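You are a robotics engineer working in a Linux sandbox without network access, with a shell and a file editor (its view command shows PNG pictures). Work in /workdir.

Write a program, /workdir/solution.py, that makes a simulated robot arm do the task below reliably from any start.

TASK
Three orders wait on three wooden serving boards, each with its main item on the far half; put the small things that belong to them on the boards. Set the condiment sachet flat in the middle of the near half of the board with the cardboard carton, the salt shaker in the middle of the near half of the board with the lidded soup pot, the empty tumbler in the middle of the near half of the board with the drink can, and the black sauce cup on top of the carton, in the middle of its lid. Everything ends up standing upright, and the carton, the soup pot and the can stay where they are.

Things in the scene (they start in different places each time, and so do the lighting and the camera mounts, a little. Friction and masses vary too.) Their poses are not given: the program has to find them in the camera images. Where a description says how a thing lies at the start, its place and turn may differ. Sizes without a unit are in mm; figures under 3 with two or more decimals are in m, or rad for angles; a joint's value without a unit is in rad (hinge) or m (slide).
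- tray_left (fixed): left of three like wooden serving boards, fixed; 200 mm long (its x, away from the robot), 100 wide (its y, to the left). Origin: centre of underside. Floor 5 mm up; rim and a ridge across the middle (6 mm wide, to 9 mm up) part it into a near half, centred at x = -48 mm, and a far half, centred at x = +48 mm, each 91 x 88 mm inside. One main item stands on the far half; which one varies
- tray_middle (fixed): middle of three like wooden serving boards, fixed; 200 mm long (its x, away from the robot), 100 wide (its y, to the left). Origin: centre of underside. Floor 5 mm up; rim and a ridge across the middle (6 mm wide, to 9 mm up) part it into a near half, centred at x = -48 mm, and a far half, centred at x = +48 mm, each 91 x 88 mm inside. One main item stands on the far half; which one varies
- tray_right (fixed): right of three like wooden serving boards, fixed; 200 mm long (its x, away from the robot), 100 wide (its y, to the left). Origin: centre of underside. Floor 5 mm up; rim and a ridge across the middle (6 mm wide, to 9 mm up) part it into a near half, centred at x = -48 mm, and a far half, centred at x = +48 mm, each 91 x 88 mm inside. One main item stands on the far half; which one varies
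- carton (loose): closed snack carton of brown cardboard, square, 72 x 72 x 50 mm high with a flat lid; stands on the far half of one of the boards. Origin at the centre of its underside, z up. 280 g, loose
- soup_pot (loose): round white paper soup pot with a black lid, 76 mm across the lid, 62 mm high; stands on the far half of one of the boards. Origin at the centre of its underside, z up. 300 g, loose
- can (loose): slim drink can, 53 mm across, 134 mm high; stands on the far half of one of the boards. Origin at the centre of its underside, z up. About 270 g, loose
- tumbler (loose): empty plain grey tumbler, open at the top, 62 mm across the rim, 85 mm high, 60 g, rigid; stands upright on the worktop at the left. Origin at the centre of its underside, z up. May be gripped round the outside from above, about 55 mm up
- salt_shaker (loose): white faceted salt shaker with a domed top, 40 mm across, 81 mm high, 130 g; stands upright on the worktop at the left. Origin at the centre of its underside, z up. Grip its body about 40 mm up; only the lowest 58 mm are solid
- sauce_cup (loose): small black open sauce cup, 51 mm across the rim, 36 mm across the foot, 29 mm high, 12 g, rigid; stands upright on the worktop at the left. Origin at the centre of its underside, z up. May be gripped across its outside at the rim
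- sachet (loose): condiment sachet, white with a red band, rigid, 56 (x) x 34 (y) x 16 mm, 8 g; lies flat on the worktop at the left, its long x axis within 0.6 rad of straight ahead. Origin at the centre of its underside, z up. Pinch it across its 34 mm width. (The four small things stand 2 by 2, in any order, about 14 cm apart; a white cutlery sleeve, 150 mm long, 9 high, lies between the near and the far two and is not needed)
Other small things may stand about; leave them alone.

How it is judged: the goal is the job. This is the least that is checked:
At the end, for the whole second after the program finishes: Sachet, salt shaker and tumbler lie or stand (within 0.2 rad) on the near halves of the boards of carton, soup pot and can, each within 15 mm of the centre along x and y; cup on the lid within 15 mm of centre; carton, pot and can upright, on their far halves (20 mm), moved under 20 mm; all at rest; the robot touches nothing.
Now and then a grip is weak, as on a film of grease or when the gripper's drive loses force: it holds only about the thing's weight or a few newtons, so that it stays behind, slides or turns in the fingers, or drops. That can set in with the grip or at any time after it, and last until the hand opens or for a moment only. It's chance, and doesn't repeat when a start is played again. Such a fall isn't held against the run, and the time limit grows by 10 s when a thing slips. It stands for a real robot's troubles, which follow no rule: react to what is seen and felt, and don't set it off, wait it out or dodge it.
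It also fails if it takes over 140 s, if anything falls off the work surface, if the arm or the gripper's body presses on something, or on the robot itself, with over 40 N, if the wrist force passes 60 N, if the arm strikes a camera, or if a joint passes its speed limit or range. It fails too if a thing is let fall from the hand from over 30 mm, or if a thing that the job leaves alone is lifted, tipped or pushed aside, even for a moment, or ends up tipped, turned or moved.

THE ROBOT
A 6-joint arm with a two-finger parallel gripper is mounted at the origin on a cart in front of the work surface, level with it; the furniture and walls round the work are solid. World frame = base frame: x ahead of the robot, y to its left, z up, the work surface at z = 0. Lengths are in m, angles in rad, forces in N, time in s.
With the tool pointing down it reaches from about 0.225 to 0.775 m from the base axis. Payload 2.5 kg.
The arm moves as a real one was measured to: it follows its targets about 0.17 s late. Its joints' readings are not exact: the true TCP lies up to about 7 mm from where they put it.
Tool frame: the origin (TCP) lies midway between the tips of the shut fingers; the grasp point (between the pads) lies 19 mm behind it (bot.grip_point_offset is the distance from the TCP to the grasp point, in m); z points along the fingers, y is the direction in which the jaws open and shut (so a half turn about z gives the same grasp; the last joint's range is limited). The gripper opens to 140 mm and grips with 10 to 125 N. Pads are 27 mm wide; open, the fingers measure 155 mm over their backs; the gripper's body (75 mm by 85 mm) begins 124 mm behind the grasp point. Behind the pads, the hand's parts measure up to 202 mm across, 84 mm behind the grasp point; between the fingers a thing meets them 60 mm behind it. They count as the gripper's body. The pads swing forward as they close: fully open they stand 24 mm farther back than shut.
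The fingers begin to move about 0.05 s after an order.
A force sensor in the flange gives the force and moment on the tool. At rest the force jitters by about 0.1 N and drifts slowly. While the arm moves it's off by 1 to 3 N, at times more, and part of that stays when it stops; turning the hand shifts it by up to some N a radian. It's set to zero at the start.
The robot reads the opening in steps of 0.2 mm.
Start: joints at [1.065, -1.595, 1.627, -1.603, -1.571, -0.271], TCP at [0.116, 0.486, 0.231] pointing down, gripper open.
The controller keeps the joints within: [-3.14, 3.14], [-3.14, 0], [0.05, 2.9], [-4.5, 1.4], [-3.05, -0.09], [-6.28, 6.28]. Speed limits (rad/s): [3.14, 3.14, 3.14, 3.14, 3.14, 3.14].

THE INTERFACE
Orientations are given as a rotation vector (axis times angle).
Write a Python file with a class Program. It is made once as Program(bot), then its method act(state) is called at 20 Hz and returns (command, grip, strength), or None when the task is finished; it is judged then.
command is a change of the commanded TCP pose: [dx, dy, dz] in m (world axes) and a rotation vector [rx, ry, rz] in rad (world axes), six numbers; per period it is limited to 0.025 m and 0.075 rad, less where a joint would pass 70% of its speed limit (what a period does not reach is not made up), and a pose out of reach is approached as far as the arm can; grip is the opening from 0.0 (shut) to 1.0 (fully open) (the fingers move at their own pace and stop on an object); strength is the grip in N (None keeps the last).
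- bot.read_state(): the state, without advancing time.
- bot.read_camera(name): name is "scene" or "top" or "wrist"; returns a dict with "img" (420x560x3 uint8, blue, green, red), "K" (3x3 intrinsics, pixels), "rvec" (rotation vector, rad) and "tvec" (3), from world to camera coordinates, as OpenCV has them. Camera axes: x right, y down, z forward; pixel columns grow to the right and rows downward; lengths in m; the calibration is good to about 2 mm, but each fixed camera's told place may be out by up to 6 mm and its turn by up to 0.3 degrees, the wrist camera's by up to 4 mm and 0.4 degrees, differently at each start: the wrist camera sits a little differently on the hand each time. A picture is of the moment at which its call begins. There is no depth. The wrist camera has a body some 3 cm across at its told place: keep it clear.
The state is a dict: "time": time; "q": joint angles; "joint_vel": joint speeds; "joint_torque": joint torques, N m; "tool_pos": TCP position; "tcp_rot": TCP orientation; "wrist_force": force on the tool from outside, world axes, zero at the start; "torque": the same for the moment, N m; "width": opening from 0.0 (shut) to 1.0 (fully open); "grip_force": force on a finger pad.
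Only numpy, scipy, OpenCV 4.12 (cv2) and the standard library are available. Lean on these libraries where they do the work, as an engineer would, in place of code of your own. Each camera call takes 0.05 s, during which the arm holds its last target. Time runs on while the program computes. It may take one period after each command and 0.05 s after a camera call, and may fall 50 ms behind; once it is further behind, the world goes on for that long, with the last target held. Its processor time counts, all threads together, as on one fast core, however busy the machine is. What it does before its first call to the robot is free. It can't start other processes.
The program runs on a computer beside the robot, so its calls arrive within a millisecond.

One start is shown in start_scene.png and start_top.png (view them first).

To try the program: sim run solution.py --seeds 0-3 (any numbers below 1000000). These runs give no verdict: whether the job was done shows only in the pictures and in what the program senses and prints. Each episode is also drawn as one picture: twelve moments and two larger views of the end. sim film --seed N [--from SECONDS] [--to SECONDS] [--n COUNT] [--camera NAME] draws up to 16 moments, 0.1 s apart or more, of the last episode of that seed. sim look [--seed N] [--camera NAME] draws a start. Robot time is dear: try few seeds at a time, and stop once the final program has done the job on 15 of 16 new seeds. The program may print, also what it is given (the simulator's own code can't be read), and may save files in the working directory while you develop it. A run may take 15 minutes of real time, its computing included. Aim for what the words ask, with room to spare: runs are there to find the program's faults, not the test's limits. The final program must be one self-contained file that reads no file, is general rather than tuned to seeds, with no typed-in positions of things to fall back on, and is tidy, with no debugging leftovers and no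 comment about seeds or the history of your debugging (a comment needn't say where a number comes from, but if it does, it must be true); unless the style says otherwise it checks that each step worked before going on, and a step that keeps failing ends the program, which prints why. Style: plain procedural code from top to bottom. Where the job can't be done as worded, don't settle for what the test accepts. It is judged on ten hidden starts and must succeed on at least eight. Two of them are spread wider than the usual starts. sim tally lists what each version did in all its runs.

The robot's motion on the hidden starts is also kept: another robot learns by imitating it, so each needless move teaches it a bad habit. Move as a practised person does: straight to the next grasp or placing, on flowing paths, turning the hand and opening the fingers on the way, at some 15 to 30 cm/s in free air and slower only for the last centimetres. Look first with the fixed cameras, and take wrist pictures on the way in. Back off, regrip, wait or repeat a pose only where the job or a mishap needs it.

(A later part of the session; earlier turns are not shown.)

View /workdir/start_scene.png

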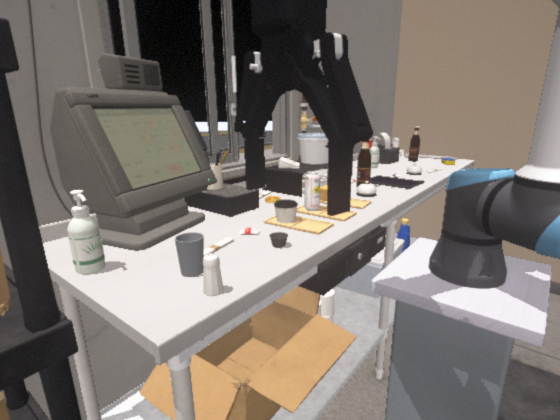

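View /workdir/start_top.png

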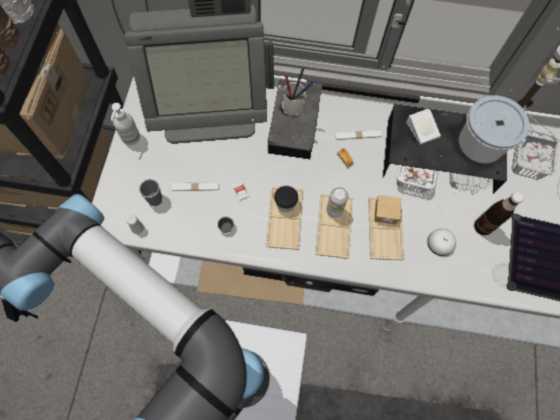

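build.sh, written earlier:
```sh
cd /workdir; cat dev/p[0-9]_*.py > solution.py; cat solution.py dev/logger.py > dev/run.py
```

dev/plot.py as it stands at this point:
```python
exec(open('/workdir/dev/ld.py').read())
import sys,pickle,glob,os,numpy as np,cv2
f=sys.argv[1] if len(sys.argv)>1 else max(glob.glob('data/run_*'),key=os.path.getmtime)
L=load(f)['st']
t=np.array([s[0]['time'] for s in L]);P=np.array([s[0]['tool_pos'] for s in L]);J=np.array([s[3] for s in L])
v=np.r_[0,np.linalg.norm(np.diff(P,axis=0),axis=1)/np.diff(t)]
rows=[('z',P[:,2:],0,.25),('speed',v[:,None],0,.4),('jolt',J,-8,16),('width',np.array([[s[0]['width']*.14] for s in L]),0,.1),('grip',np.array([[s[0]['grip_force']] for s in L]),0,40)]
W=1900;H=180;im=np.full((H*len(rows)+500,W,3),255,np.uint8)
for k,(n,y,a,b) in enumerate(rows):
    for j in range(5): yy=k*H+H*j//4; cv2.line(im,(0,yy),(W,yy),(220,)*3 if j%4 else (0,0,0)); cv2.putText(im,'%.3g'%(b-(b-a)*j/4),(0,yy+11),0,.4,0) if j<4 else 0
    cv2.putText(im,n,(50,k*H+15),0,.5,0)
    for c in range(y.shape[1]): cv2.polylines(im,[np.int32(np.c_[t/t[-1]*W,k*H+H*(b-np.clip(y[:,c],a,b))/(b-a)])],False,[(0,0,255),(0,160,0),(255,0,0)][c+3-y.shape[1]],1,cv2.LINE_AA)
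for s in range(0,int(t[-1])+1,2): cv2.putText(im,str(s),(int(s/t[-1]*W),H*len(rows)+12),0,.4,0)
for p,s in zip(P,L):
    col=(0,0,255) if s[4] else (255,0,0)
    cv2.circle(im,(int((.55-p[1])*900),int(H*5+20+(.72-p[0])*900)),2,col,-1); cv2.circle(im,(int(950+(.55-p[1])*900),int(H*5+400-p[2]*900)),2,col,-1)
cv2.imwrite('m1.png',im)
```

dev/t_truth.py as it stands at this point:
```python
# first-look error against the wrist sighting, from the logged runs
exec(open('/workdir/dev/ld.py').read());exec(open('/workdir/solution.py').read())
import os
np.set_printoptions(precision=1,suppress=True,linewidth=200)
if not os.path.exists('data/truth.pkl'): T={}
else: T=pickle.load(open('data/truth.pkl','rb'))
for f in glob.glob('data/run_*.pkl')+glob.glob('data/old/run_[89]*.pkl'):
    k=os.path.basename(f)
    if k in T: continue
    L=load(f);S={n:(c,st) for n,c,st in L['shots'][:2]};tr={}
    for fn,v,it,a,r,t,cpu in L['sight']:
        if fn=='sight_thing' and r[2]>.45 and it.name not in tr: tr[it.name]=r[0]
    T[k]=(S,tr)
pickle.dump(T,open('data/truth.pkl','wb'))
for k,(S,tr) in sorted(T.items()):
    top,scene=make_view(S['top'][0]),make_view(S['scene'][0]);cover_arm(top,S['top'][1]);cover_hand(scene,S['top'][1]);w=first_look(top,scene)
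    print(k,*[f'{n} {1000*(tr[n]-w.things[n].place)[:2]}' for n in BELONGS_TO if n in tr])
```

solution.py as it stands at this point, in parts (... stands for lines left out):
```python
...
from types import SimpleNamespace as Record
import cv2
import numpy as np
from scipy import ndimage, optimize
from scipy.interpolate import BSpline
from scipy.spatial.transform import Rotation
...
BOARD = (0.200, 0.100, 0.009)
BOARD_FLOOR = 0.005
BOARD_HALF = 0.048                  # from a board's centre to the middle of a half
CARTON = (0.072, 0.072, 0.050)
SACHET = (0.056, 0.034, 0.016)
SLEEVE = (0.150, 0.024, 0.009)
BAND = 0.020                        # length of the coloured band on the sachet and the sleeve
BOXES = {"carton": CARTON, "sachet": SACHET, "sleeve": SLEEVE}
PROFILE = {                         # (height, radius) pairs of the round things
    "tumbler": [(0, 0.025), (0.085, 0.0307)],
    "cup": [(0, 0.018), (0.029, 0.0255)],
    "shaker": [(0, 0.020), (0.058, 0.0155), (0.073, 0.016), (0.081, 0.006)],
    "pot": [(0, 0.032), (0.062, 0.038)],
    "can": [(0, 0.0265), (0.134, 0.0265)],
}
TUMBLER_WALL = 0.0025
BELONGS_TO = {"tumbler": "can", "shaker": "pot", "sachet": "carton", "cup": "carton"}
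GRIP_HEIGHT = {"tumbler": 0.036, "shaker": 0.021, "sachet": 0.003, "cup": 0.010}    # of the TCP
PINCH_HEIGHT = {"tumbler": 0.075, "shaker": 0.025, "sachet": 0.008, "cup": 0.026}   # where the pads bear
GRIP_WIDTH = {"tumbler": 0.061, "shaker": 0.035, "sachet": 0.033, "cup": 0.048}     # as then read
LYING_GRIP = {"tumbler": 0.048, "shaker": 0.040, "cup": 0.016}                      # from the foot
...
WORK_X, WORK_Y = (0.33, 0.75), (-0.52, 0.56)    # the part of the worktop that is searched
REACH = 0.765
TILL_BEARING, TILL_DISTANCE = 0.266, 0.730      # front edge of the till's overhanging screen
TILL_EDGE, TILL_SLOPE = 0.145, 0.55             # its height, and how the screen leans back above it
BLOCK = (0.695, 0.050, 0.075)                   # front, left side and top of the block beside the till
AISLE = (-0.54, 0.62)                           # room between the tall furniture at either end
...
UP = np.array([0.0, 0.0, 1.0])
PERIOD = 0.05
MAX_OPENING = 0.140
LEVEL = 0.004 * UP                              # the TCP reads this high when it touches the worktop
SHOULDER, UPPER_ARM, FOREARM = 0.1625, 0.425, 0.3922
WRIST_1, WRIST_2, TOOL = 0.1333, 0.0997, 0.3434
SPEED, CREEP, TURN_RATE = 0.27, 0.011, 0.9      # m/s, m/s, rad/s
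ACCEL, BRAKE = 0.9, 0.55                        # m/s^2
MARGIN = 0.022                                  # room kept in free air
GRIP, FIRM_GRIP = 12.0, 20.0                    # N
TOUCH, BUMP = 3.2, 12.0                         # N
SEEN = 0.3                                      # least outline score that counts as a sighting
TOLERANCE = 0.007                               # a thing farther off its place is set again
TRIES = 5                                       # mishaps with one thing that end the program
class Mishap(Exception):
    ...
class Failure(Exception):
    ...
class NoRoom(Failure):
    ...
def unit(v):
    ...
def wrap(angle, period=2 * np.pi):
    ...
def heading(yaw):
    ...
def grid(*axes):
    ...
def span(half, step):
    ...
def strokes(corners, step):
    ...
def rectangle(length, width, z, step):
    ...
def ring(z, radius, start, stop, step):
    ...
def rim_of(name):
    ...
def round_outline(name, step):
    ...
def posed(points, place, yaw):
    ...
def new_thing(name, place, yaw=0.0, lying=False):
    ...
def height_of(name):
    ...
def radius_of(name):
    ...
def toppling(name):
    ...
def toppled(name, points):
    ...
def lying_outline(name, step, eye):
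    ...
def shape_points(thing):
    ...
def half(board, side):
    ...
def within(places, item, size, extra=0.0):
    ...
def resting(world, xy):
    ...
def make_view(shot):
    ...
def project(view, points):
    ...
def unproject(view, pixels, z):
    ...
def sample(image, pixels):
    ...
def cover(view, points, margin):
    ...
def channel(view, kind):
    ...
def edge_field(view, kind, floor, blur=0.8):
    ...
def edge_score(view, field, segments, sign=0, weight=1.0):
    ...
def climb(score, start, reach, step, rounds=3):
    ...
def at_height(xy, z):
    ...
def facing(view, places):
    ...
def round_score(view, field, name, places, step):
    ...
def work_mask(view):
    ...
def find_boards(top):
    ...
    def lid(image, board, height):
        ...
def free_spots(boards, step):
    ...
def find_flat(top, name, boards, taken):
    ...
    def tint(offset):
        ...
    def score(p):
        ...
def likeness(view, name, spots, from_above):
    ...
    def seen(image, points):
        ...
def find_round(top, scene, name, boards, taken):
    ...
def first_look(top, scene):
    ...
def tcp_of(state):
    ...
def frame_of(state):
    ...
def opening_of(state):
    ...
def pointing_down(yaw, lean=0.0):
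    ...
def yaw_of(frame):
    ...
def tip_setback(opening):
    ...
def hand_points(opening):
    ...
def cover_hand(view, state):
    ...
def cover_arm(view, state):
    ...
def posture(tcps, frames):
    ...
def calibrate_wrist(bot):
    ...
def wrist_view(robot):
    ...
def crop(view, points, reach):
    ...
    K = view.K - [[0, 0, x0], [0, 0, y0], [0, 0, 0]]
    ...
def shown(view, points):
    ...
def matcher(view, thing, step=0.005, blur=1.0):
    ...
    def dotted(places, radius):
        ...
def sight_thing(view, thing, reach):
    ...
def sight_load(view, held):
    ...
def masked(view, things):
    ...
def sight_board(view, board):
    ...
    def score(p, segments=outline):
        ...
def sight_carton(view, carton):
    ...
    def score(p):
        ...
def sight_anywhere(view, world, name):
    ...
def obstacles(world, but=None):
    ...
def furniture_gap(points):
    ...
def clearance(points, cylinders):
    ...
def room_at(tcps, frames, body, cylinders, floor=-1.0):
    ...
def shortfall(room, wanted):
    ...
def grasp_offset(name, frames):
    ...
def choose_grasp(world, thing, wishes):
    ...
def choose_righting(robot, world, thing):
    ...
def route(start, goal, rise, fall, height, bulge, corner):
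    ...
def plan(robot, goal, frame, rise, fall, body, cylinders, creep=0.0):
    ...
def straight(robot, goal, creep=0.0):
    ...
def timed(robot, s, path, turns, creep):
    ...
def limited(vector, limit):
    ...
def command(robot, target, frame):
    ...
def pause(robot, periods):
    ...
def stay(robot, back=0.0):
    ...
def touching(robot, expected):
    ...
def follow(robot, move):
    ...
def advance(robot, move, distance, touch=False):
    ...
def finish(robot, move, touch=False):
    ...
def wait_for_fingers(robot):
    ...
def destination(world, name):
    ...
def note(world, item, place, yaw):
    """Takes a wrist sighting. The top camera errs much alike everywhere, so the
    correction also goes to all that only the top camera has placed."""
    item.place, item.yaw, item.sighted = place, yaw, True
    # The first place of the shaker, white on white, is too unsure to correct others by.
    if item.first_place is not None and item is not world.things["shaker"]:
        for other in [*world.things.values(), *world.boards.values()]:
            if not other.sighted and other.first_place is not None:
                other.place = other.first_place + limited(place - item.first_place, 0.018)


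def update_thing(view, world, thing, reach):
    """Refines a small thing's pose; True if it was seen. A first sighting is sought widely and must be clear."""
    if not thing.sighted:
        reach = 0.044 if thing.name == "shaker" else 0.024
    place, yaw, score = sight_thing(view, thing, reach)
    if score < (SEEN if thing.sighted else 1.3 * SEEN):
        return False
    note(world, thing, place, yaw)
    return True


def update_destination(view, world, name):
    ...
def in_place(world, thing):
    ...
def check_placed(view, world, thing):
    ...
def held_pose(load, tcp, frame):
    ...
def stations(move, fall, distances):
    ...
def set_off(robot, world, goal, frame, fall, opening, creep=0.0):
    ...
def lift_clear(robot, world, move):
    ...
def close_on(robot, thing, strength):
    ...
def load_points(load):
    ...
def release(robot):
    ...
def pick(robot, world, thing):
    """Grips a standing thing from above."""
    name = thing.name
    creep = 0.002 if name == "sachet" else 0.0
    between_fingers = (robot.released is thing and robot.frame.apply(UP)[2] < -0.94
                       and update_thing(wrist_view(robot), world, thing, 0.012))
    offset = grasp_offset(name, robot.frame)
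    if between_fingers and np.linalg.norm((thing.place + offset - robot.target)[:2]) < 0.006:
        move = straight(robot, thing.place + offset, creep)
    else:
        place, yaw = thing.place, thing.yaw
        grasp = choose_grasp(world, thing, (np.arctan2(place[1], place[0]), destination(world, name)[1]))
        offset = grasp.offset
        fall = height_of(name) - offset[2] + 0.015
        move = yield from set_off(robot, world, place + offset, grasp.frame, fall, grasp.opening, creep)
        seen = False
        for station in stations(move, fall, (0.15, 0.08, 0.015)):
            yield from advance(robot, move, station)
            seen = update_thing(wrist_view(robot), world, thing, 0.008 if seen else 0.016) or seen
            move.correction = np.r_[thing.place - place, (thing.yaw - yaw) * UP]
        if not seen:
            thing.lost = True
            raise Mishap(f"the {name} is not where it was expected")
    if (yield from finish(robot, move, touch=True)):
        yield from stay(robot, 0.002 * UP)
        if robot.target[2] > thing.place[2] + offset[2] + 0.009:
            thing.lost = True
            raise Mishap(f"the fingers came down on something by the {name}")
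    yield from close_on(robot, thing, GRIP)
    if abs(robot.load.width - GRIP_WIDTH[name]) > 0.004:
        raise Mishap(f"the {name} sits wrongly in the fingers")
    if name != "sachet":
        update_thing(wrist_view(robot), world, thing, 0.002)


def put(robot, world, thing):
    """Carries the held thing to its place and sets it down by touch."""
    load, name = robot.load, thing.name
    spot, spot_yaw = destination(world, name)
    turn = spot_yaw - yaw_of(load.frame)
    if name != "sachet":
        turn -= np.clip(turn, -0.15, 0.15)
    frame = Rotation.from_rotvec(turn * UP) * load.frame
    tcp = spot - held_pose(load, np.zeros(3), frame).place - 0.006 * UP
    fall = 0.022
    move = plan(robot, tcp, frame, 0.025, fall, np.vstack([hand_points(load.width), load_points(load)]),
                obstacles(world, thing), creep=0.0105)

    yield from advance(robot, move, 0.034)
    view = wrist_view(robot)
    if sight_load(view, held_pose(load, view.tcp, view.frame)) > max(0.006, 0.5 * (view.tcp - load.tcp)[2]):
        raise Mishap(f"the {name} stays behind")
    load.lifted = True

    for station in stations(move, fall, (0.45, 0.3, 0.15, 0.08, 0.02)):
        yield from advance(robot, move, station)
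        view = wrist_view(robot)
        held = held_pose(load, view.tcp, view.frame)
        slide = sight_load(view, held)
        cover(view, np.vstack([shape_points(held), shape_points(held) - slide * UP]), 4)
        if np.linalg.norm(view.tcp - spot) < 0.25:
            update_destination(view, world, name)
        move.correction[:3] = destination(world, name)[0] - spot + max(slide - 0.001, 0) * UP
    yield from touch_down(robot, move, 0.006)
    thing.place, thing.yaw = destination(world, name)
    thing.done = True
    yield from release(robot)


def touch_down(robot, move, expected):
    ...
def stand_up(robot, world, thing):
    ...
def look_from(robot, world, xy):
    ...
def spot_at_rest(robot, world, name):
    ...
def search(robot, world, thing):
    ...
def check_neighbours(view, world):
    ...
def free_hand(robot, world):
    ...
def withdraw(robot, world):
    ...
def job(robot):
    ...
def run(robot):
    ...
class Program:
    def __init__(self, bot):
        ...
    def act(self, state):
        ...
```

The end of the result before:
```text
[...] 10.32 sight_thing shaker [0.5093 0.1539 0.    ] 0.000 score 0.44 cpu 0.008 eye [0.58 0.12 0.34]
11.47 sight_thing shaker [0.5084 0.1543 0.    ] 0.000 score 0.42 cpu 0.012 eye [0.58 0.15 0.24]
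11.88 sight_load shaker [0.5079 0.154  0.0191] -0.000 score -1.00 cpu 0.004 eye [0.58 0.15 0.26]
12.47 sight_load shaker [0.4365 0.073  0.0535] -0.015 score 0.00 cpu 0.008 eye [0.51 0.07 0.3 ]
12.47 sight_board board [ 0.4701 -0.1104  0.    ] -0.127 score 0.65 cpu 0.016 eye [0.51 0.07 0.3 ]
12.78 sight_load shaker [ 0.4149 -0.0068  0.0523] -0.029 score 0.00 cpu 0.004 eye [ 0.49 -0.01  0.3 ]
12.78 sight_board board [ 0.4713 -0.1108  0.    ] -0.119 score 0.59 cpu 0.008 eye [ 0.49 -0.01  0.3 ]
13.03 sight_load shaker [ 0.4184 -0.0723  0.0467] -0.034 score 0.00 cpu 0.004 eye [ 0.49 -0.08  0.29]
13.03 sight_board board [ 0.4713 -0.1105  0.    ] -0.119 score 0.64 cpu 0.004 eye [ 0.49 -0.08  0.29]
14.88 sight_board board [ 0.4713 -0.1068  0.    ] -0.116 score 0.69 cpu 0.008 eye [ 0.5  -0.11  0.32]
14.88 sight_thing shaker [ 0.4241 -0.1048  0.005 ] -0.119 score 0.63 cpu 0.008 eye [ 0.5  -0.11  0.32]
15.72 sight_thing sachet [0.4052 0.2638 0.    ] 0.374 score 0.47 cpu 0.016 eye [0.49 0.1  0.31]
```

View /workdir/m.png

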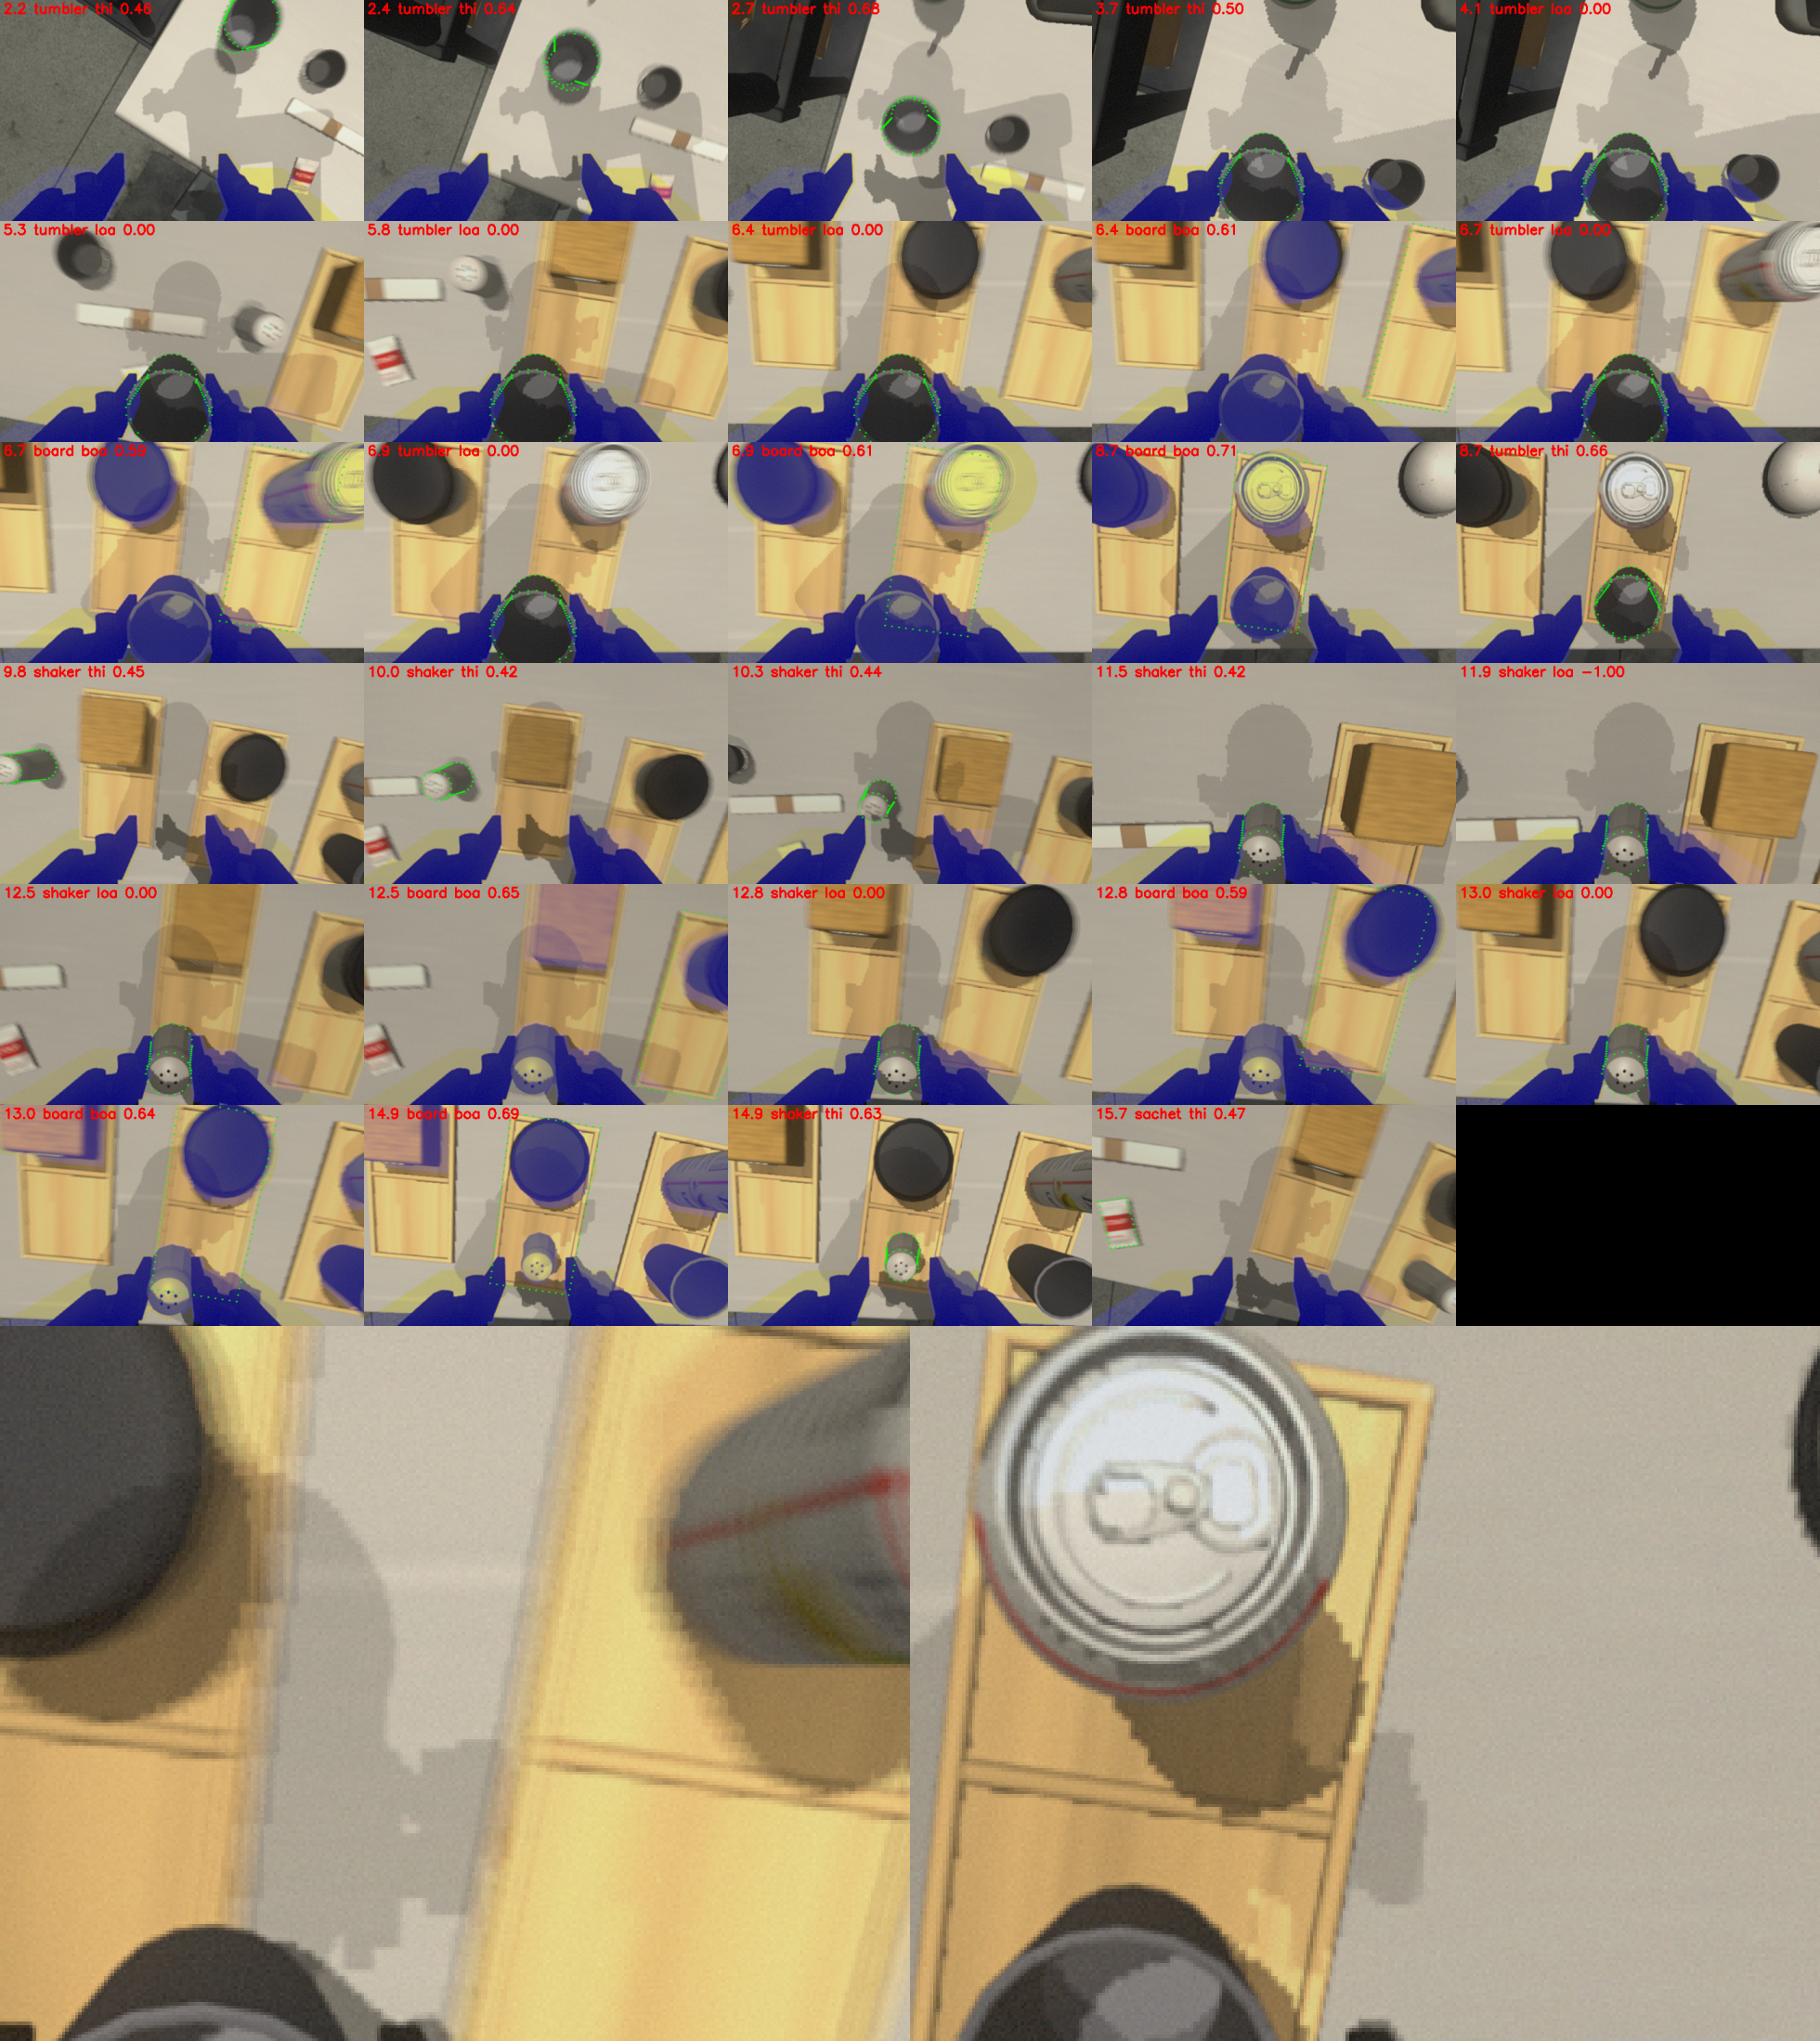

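```bash
cd /workdir; python3 - <<'E'
exec(open('/workdir/dev/ed.py').read())
sub(P4,"(0.15, 0.08, 0.015)","(0.14, 0.06, 0)")
sub(P4,"(0.45, 0.3, 0.15, 0.08, 0.02)","(0.45, 0.3, 0.15, 0.06, 0)")
sub(P4,"item.first_place, 0.018)","item.first_place, 0.022)")
sub(P4,'0.044 if thing.name == "shaker" else 0.024','0.046 if thing.name == "shaker" else 0.028')
sub(P4,'''            move.correction = np.r_[thing.place - place, (thing.yaw - yaw) * UP]
        if not seen:
            thing.lost = True
            raise Mishap(f"the {name} is not where it was expected")
''','''            move.correction = np.r_[thing.place - place, (thing.yaw - yaw) * UP]
        if not seen:
            thing.lost = True
            raise Mishap(f"the {name} is not where it was expected")
''')
E
sh dev/build.sh; mv data/run_* data/old; time sim run dev/run.py --seeds 200-207 | cut -c1-260
```

```text
seed 200: ran (34.31 s, 0.76 s of it while the program computed)
  peaks (forces smoothed over 0.04 s; joint_speed as a share of its limit): {'wrist_N': 16.45, 'joint_speed': 0.44}
  printed:
    [4.8] Mishap: the grip on the shaker gives way.
    [13.3] Mishap: the grip on the tumbler gives way.
    [33.0] Done: all four things were seen standing in their places.
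    log /workdir/data/run_9447125808.pkl ['shaker 1.6mm', 'tumbler 1.7mm', 'sachet 2.7mm', 'cup 0.0mm'] minscore {'sachet': 0.42, 'cup': 0.52, 'tumbler': 0.41, 'shaker': 0.43} slide [1, 0, 1, 0, 0, 0, 0, 0, 0, 0, 0, 0, 0, 0, 0, 0, 0, 1, 1, 1, 1, 1, 1] mingrip 
seed 201: ran (26.22 s, 0.42 s of it while the program computed)
  peaks (forces smoothed over 0.04 s; joint_speed as a share of its limit): {'wrist_N': 12.65, 'joint_speed': 0.21}
  printed:
    [24.9] Done: all four things were seen standing in their places.
    log /workdir/data/run_9397604600.pkl ['shaker 0.4mm', 'tumbler 1.3mm', 'sachet 0.3mm', 'cup 0.2mm'] minscore {'sachet': 0.51, 'cup': 0.52, 'shaker': 0.41, 'tumbler': 0.47} slide [1, 1, 0, 0, 1, 1, 1, 0, 0, 0, 0, 0, 0, 0, 0, 1, 1, 1, 1] mingrip 11.8
seed 202: ran (30.14 s, 0.74 s of it while the program computed)
  peaks (forces smoothed over 0.04 s; joint_speed as a share of its limit): {'wrist_N': 16.32, 'joint_speed': 0.43}
  printed:
    [28.8] Done: all four things were seen standing in their places.
    log /workdir/data/run_9400314228.pkl ['tumbler 0.8mm', 'shaker 0.6mm', 'sachet 0.7mm', 'cup 0.5mm'] minscore {'sachet': 0.47, 'cup': 0.46, 'tumbler': 0.47, 'shaker': 0.41} slide [0, 0, 0, 0, 0, 0, 0, 0, 1, 0, 0, 0, 0, 0, 0, 0, 1, 0, 1, 1, 1, 1] mingrip 11.
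seed 203: ran (31.77 s, 0.68 s of it while the program computed)
  peaks (forces smoothed over 0.04 s; joint_speed as a share of its limit): {'wrist_N': 18.88, 'joint_speed': 0.26}
  printed:
    [30.5] Done: all four things were seen standing in their places.
    log /workdir/data/run_9428781106.pkl ['shaker 2.7mm', 'tumbler 1.5mm', 'sachet 1.3mm', 'cup 0.0mm'] minscore {'shaker': 0.36, 'tumbler': 0.44, 'sachet': 0.57, 'cup': 0.48} slide [0, 1, 1, 3, -1, 2, 0, 0, 1, 1, 1, 1, 0, 0, 0, 0, 0, 1, 0, 1, 1, 0, 1] mingrip
seed 204: ran (30.39 s, 0.79 s of it while the program computed)
  peaks (forces smoothed over 0.04 s; joint_speed as a share of its limit): {'wrist_N': 24.4, 'joint_speed': 0.46}
  printed:
    [29.1] Done: all four things were seen standing in their places.
    log /workdir/data/run_9467333226.pkl ['tumbler 1.7mm', 'shaker 0.9mm', 'sachet 1.0mm', 'cup 0.5mm'] minscore {'sachet': 0.53, 'shaker': 0.45, 'tumbler': 0.49, 'cup': 0.51} slide [0, 0, 0, 0, 0, 0, 1, 0, 1, 2, 1, 0, 0, 0, 0, 0, 0, 1, 1, 1, 1, 1, 1] mingrip 
seed 205: ran (28.27 s, 0.87 s of it while the program computed)
  peaks (forces smoothed over 0.04 s; joint_speed as a share of its limit): {'wrist_N': 19.42, 'joint_speed': 0.23}
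  printed:
    [27.0] Done: all four things were seen standing in their places.
    log /workdir/data/run_9484474613.pkl ['shaker 0.6mm', 'tumbler 1.4mm', 'sachet 0.7mm', 'cup 0.3mm'] minscore {'sachet': 0.53, 'shaker': 0.46, 'tumbler': 0.44, 'cup': 0.34} slide [0, 0, 0, 1, 1, 0, 2, 2, 2, 2, 1, 0, 0, 0, 0, 0, 1, 1, 1, 1, 1] mingrip 11.6
seed 206: ran (28.27 s, 0.72 s of it while the program computed)
  peaks (forces smoothed over 0.04 s; joint_speed as a share of its limit): {'wrist_N': 16.52, 'joint_speed': 0.25}
  printed:
    [27.0] Done: all four things were seen standing in their places.
    log /workdir/data/run_9511310439.pkl ['shaker 1.2mm', 'tumbler 1.6mm', 'sachet 1.0mm', 'cup 0.3mm'] minscore {'cup': 0.47, 'tumbler': 0.48, 'sachet': 0.55, 'shaker': 0.41} slide [0, 0, 0, 1, 0, 1, 0, 0, 0, 0, 0, 0, 0, 0, 0, 0, 0, 1, 1, 1, 1] mingrip 11.6
seed 207: ran (29.6 s, 0.6 s of it while the program computed)
  peaks (forces smoothed over 0.04 s; joint_speed as a share of its limit): {'wrist_N': 12.87, 'joint_speed': 0.28}
  printed:
    [28.3] Done: all four things were seen standing in their places.
    log /workdir/data/run_9520537796.pkl ['shaker 0.9mm', 'tumbler 1.5mm', 'sachet 1.1mm', 'cup 0.6mm'] minscore {'sachet': 0.48, 'tumbler': 0.38, 'shaker': 0.46, 'cup': 0.44} slide [1, 1, 1, 1, 1, 1, 1, 1, 0, 0, 0, 0, 0, 0, 0, 0, 1, 1, 1, 2] mingrip 11.7
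seed 200 drawn, picture: /workdir/pics/film_84_200.png
seed 201 drawn, picture: /workdir/pics/film_84_201.png
seed 202 drawn, picture: /workdir/pics/film_84_202.png
seed 203 drawn, picture: /workdir/pics/film_84_203.png
seed 204 drawn, picture: /workdir/pics/film_84_204.png
seed 205 drawn, picture: /workdir/pics/film_84_205.png
seed 206 drawn, picture: /workdir/pics/film_84_206.png
seed 207 drawn, picture: /workdir/pics/film_84_207.png
8 run

real	3m33.733s
user	0m0.036s
sys	0m0.011s
```

```bash
cd /workdir; python3 dev/plot.py data/run_9467333226.pkl; cp m1.png m2.png; python3 dev/plot.py data/run_9484474613.pkl; python3 -c "
import cv2,numpy as np
cv2.imwrite('m.png',np.vstack([np.hstack([cv2.imread(f'pics/film_84_{s}.png')[675:] for s in (r,r+1)]) for r in range(200,208,2)]))"; python3 - <<'E'
exec(open('/workdir/dev/ld.py').read())
for f in sorted(glob.glob('data/run_*.pkl')):
    L=load(f);t=np.array([s[0]['time'] for s in L['st']]);d=np.diff(t)
    print([(round(a,1),round(b,2)) for a,b in zip(t.tolist(),d.tolist()) if b>.105])
E
```

View /workdir/m2.png

View /workdir/m.png

```text
[(0.0, 0.62)]
[(0.0, 0.94)]
[(0.0, 0.88)]
[(0.0, 0.96)]
[(0.0, 0.99)]
[(0.0, 1.07)]
[(0.0, 0.92)]
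[(0.0, 0.8)]
```

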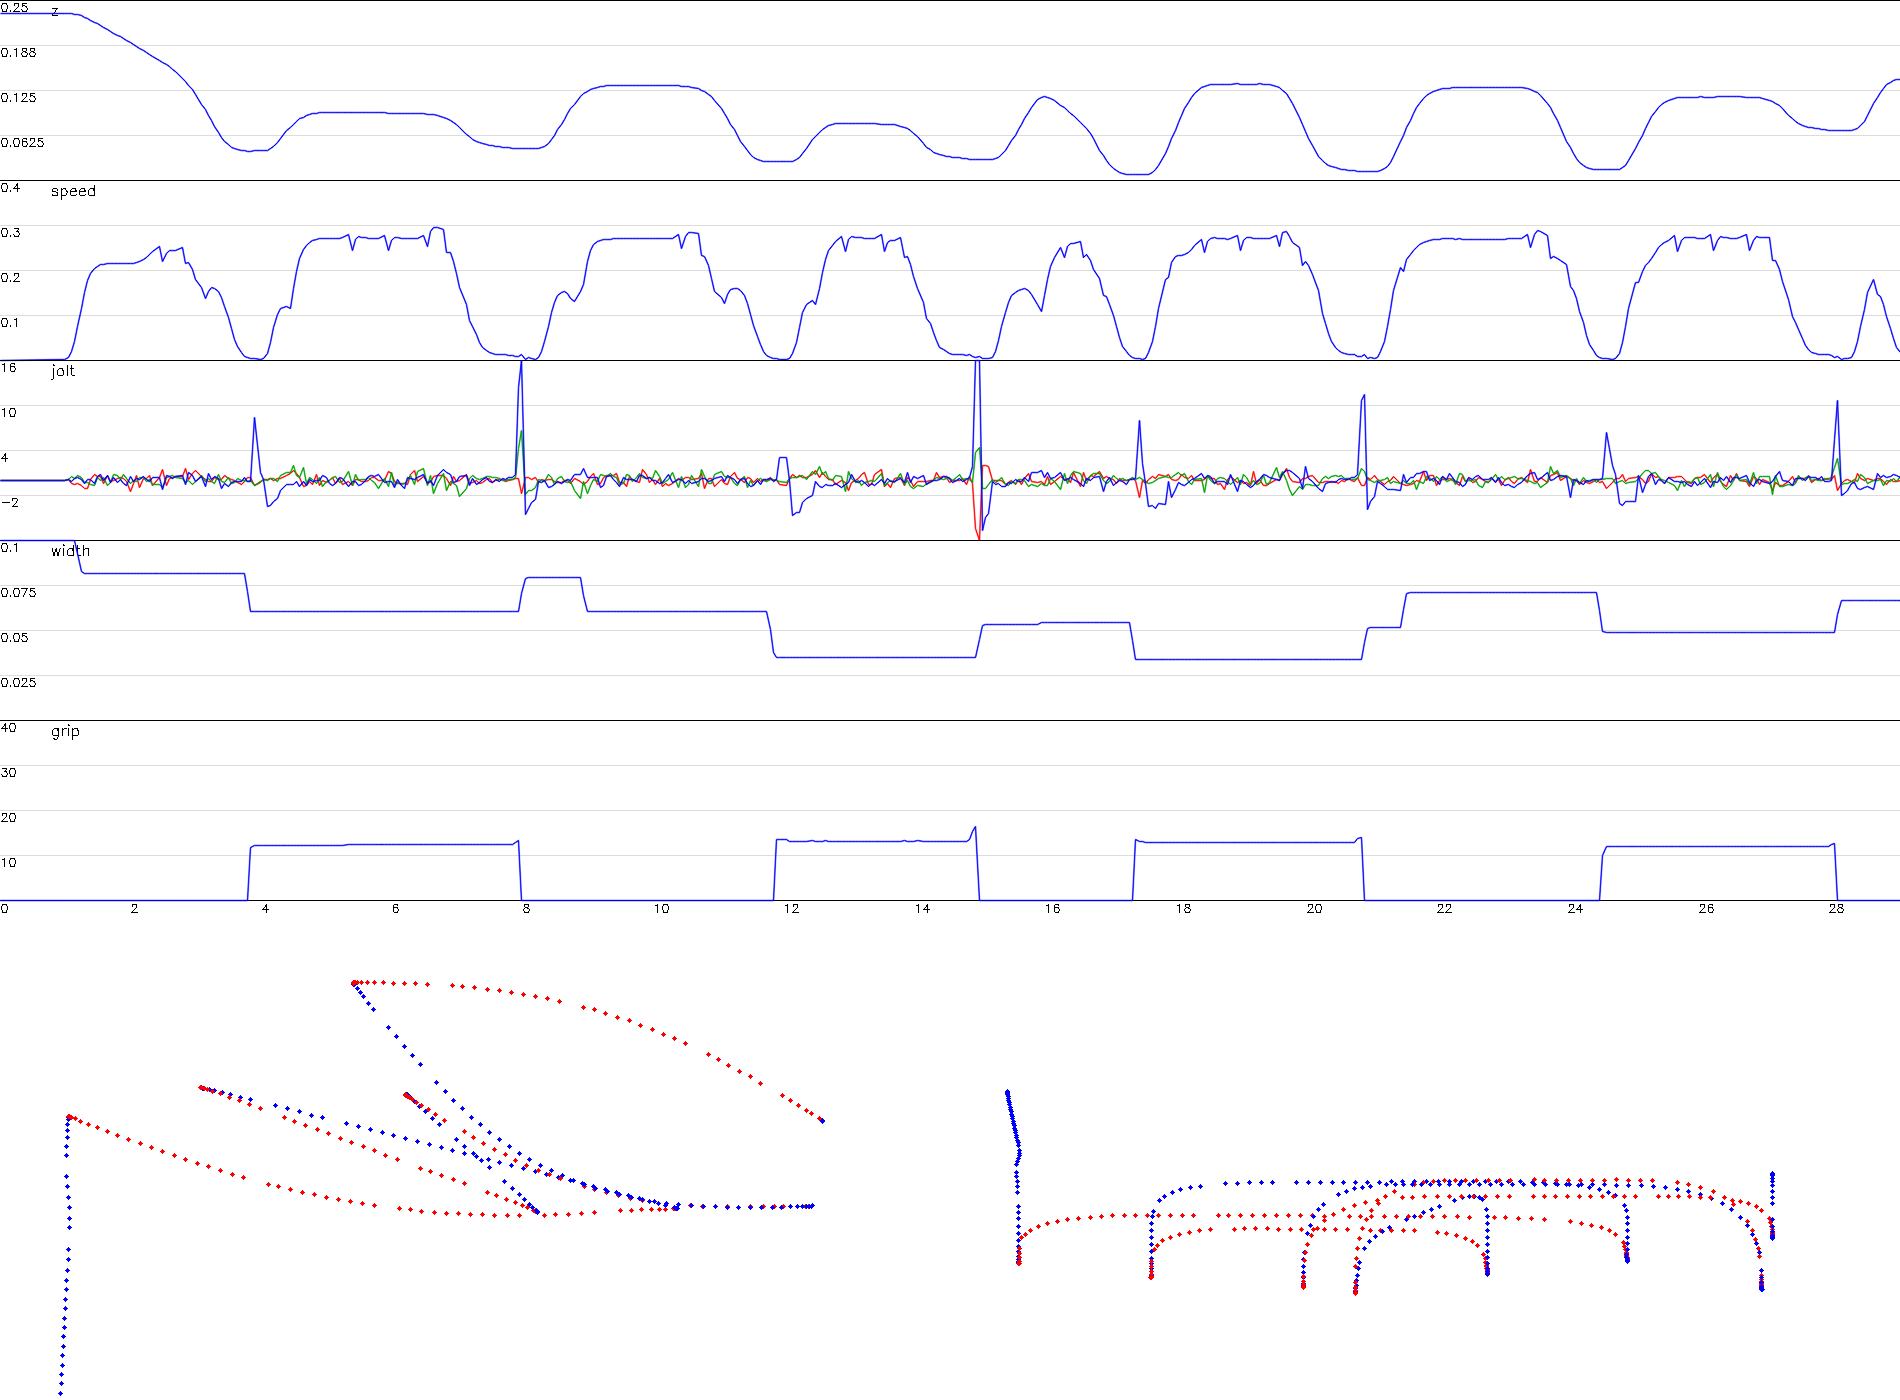

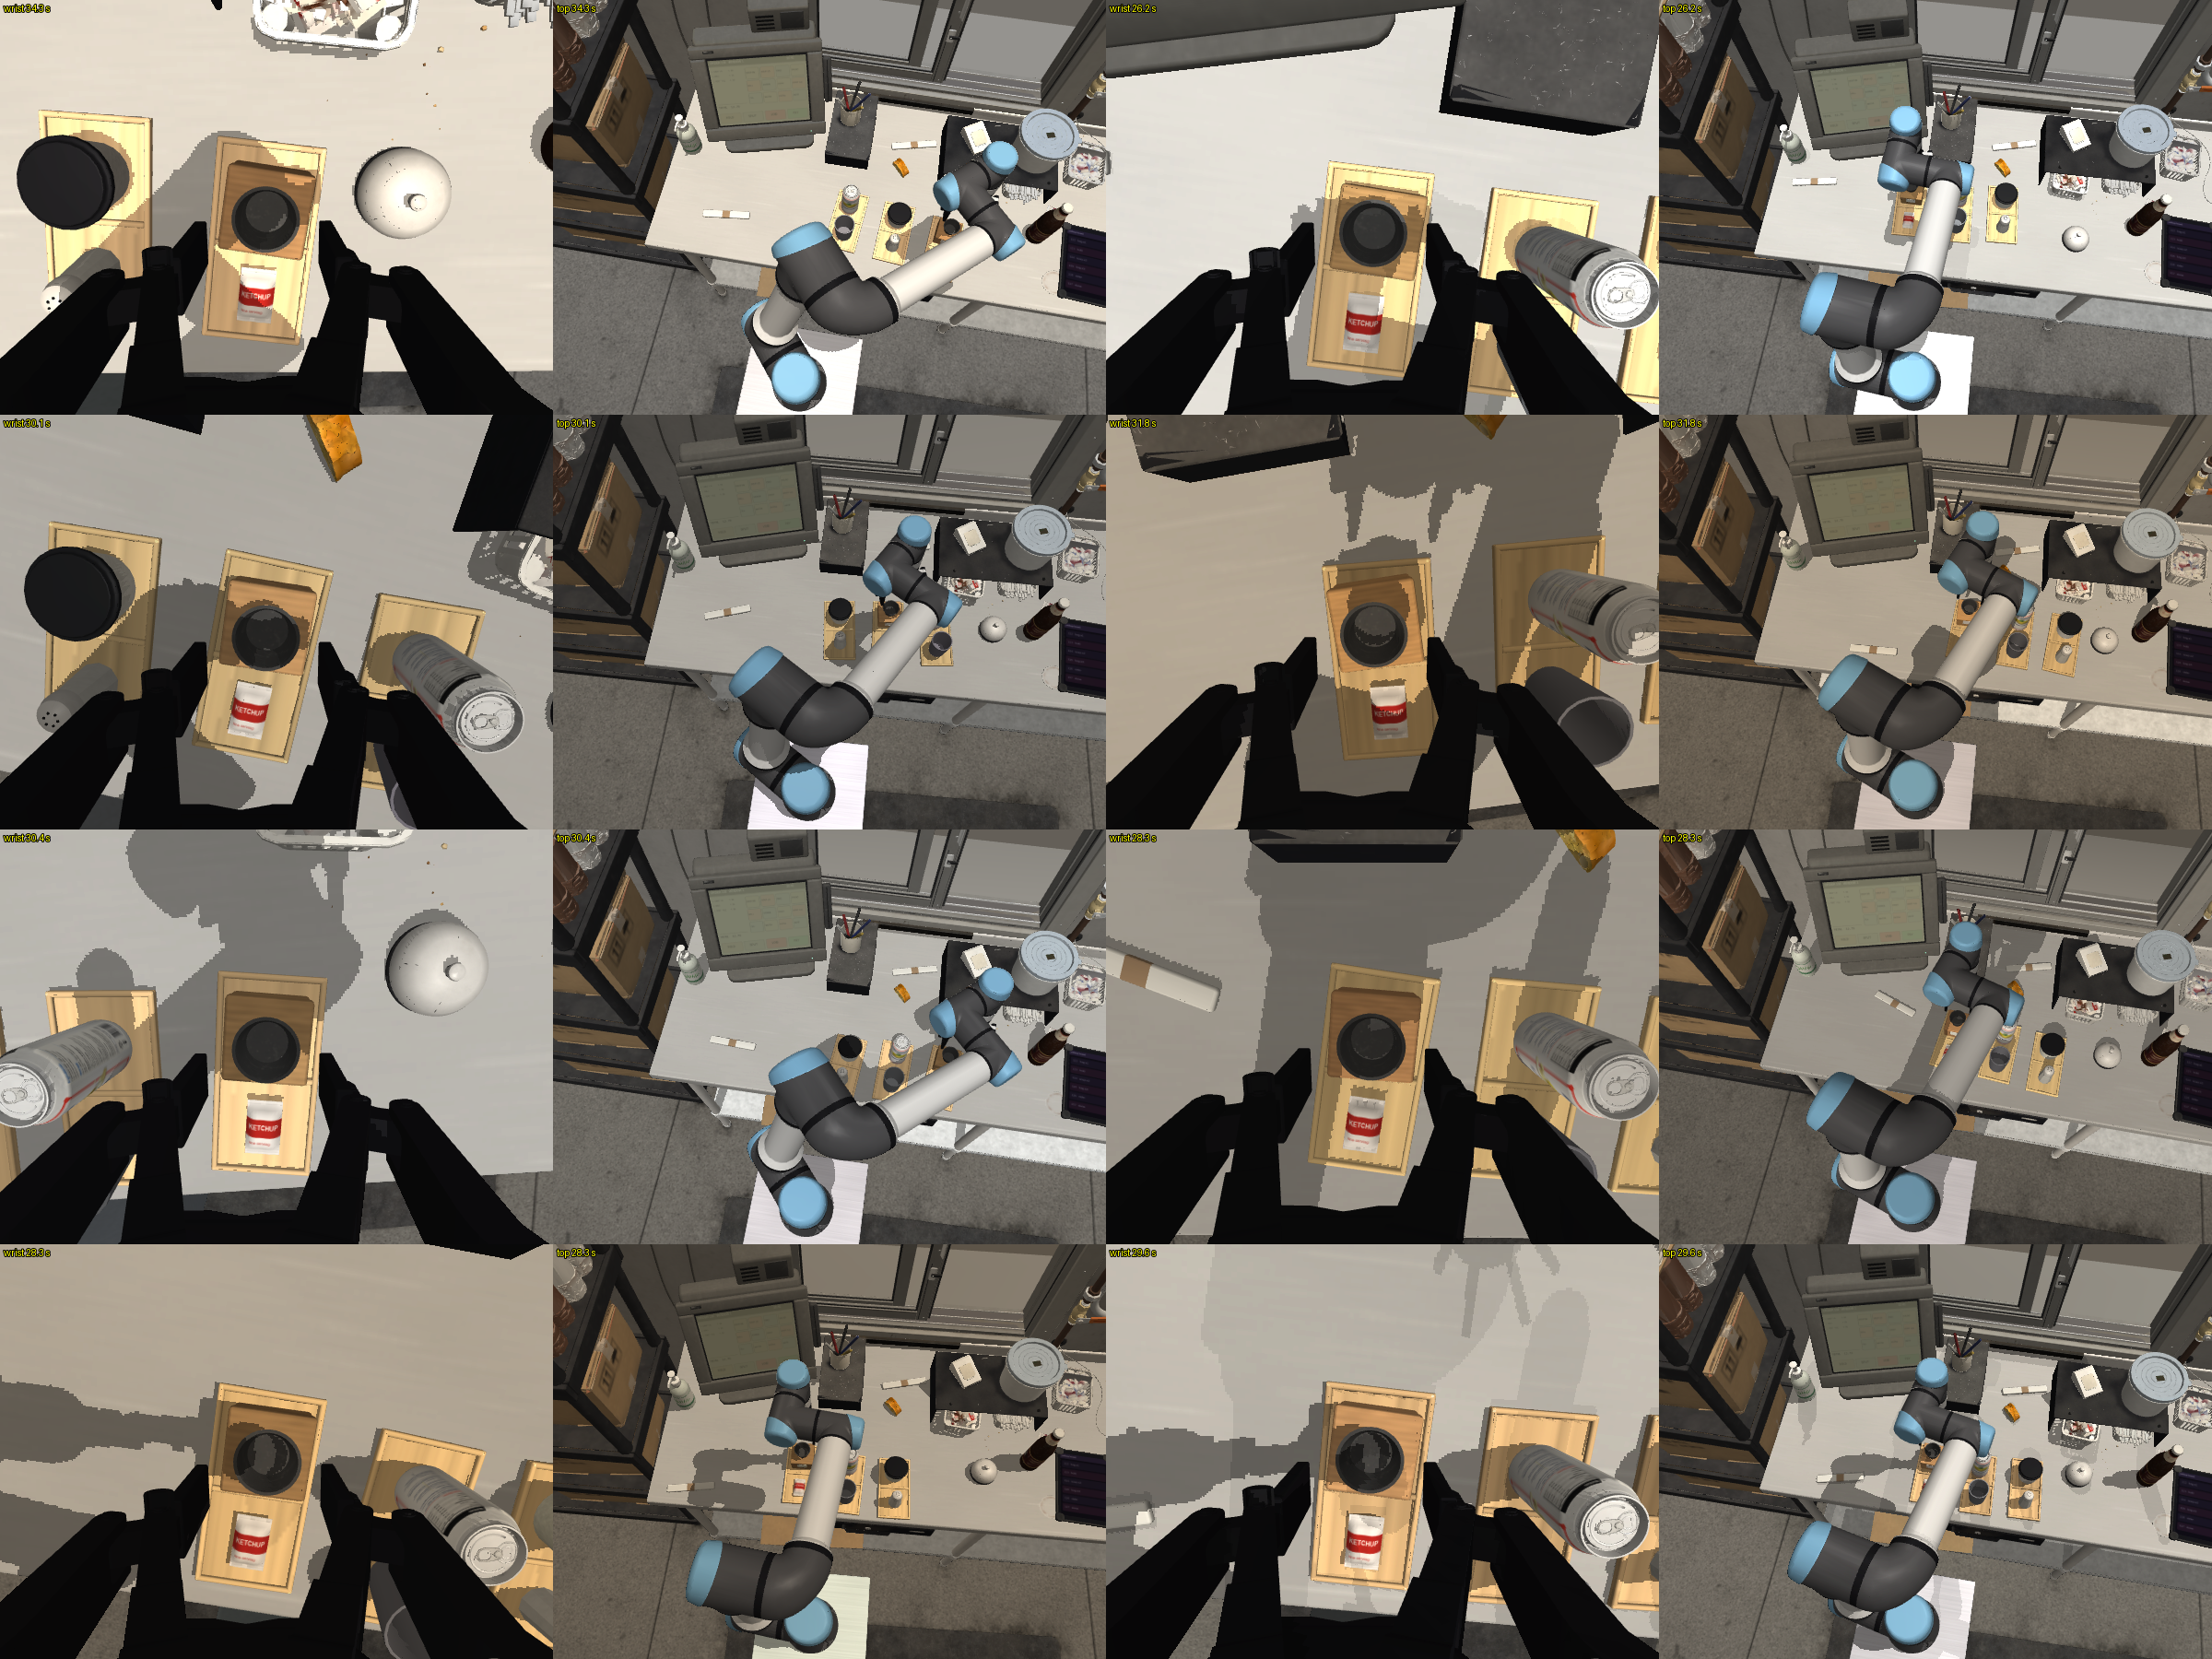

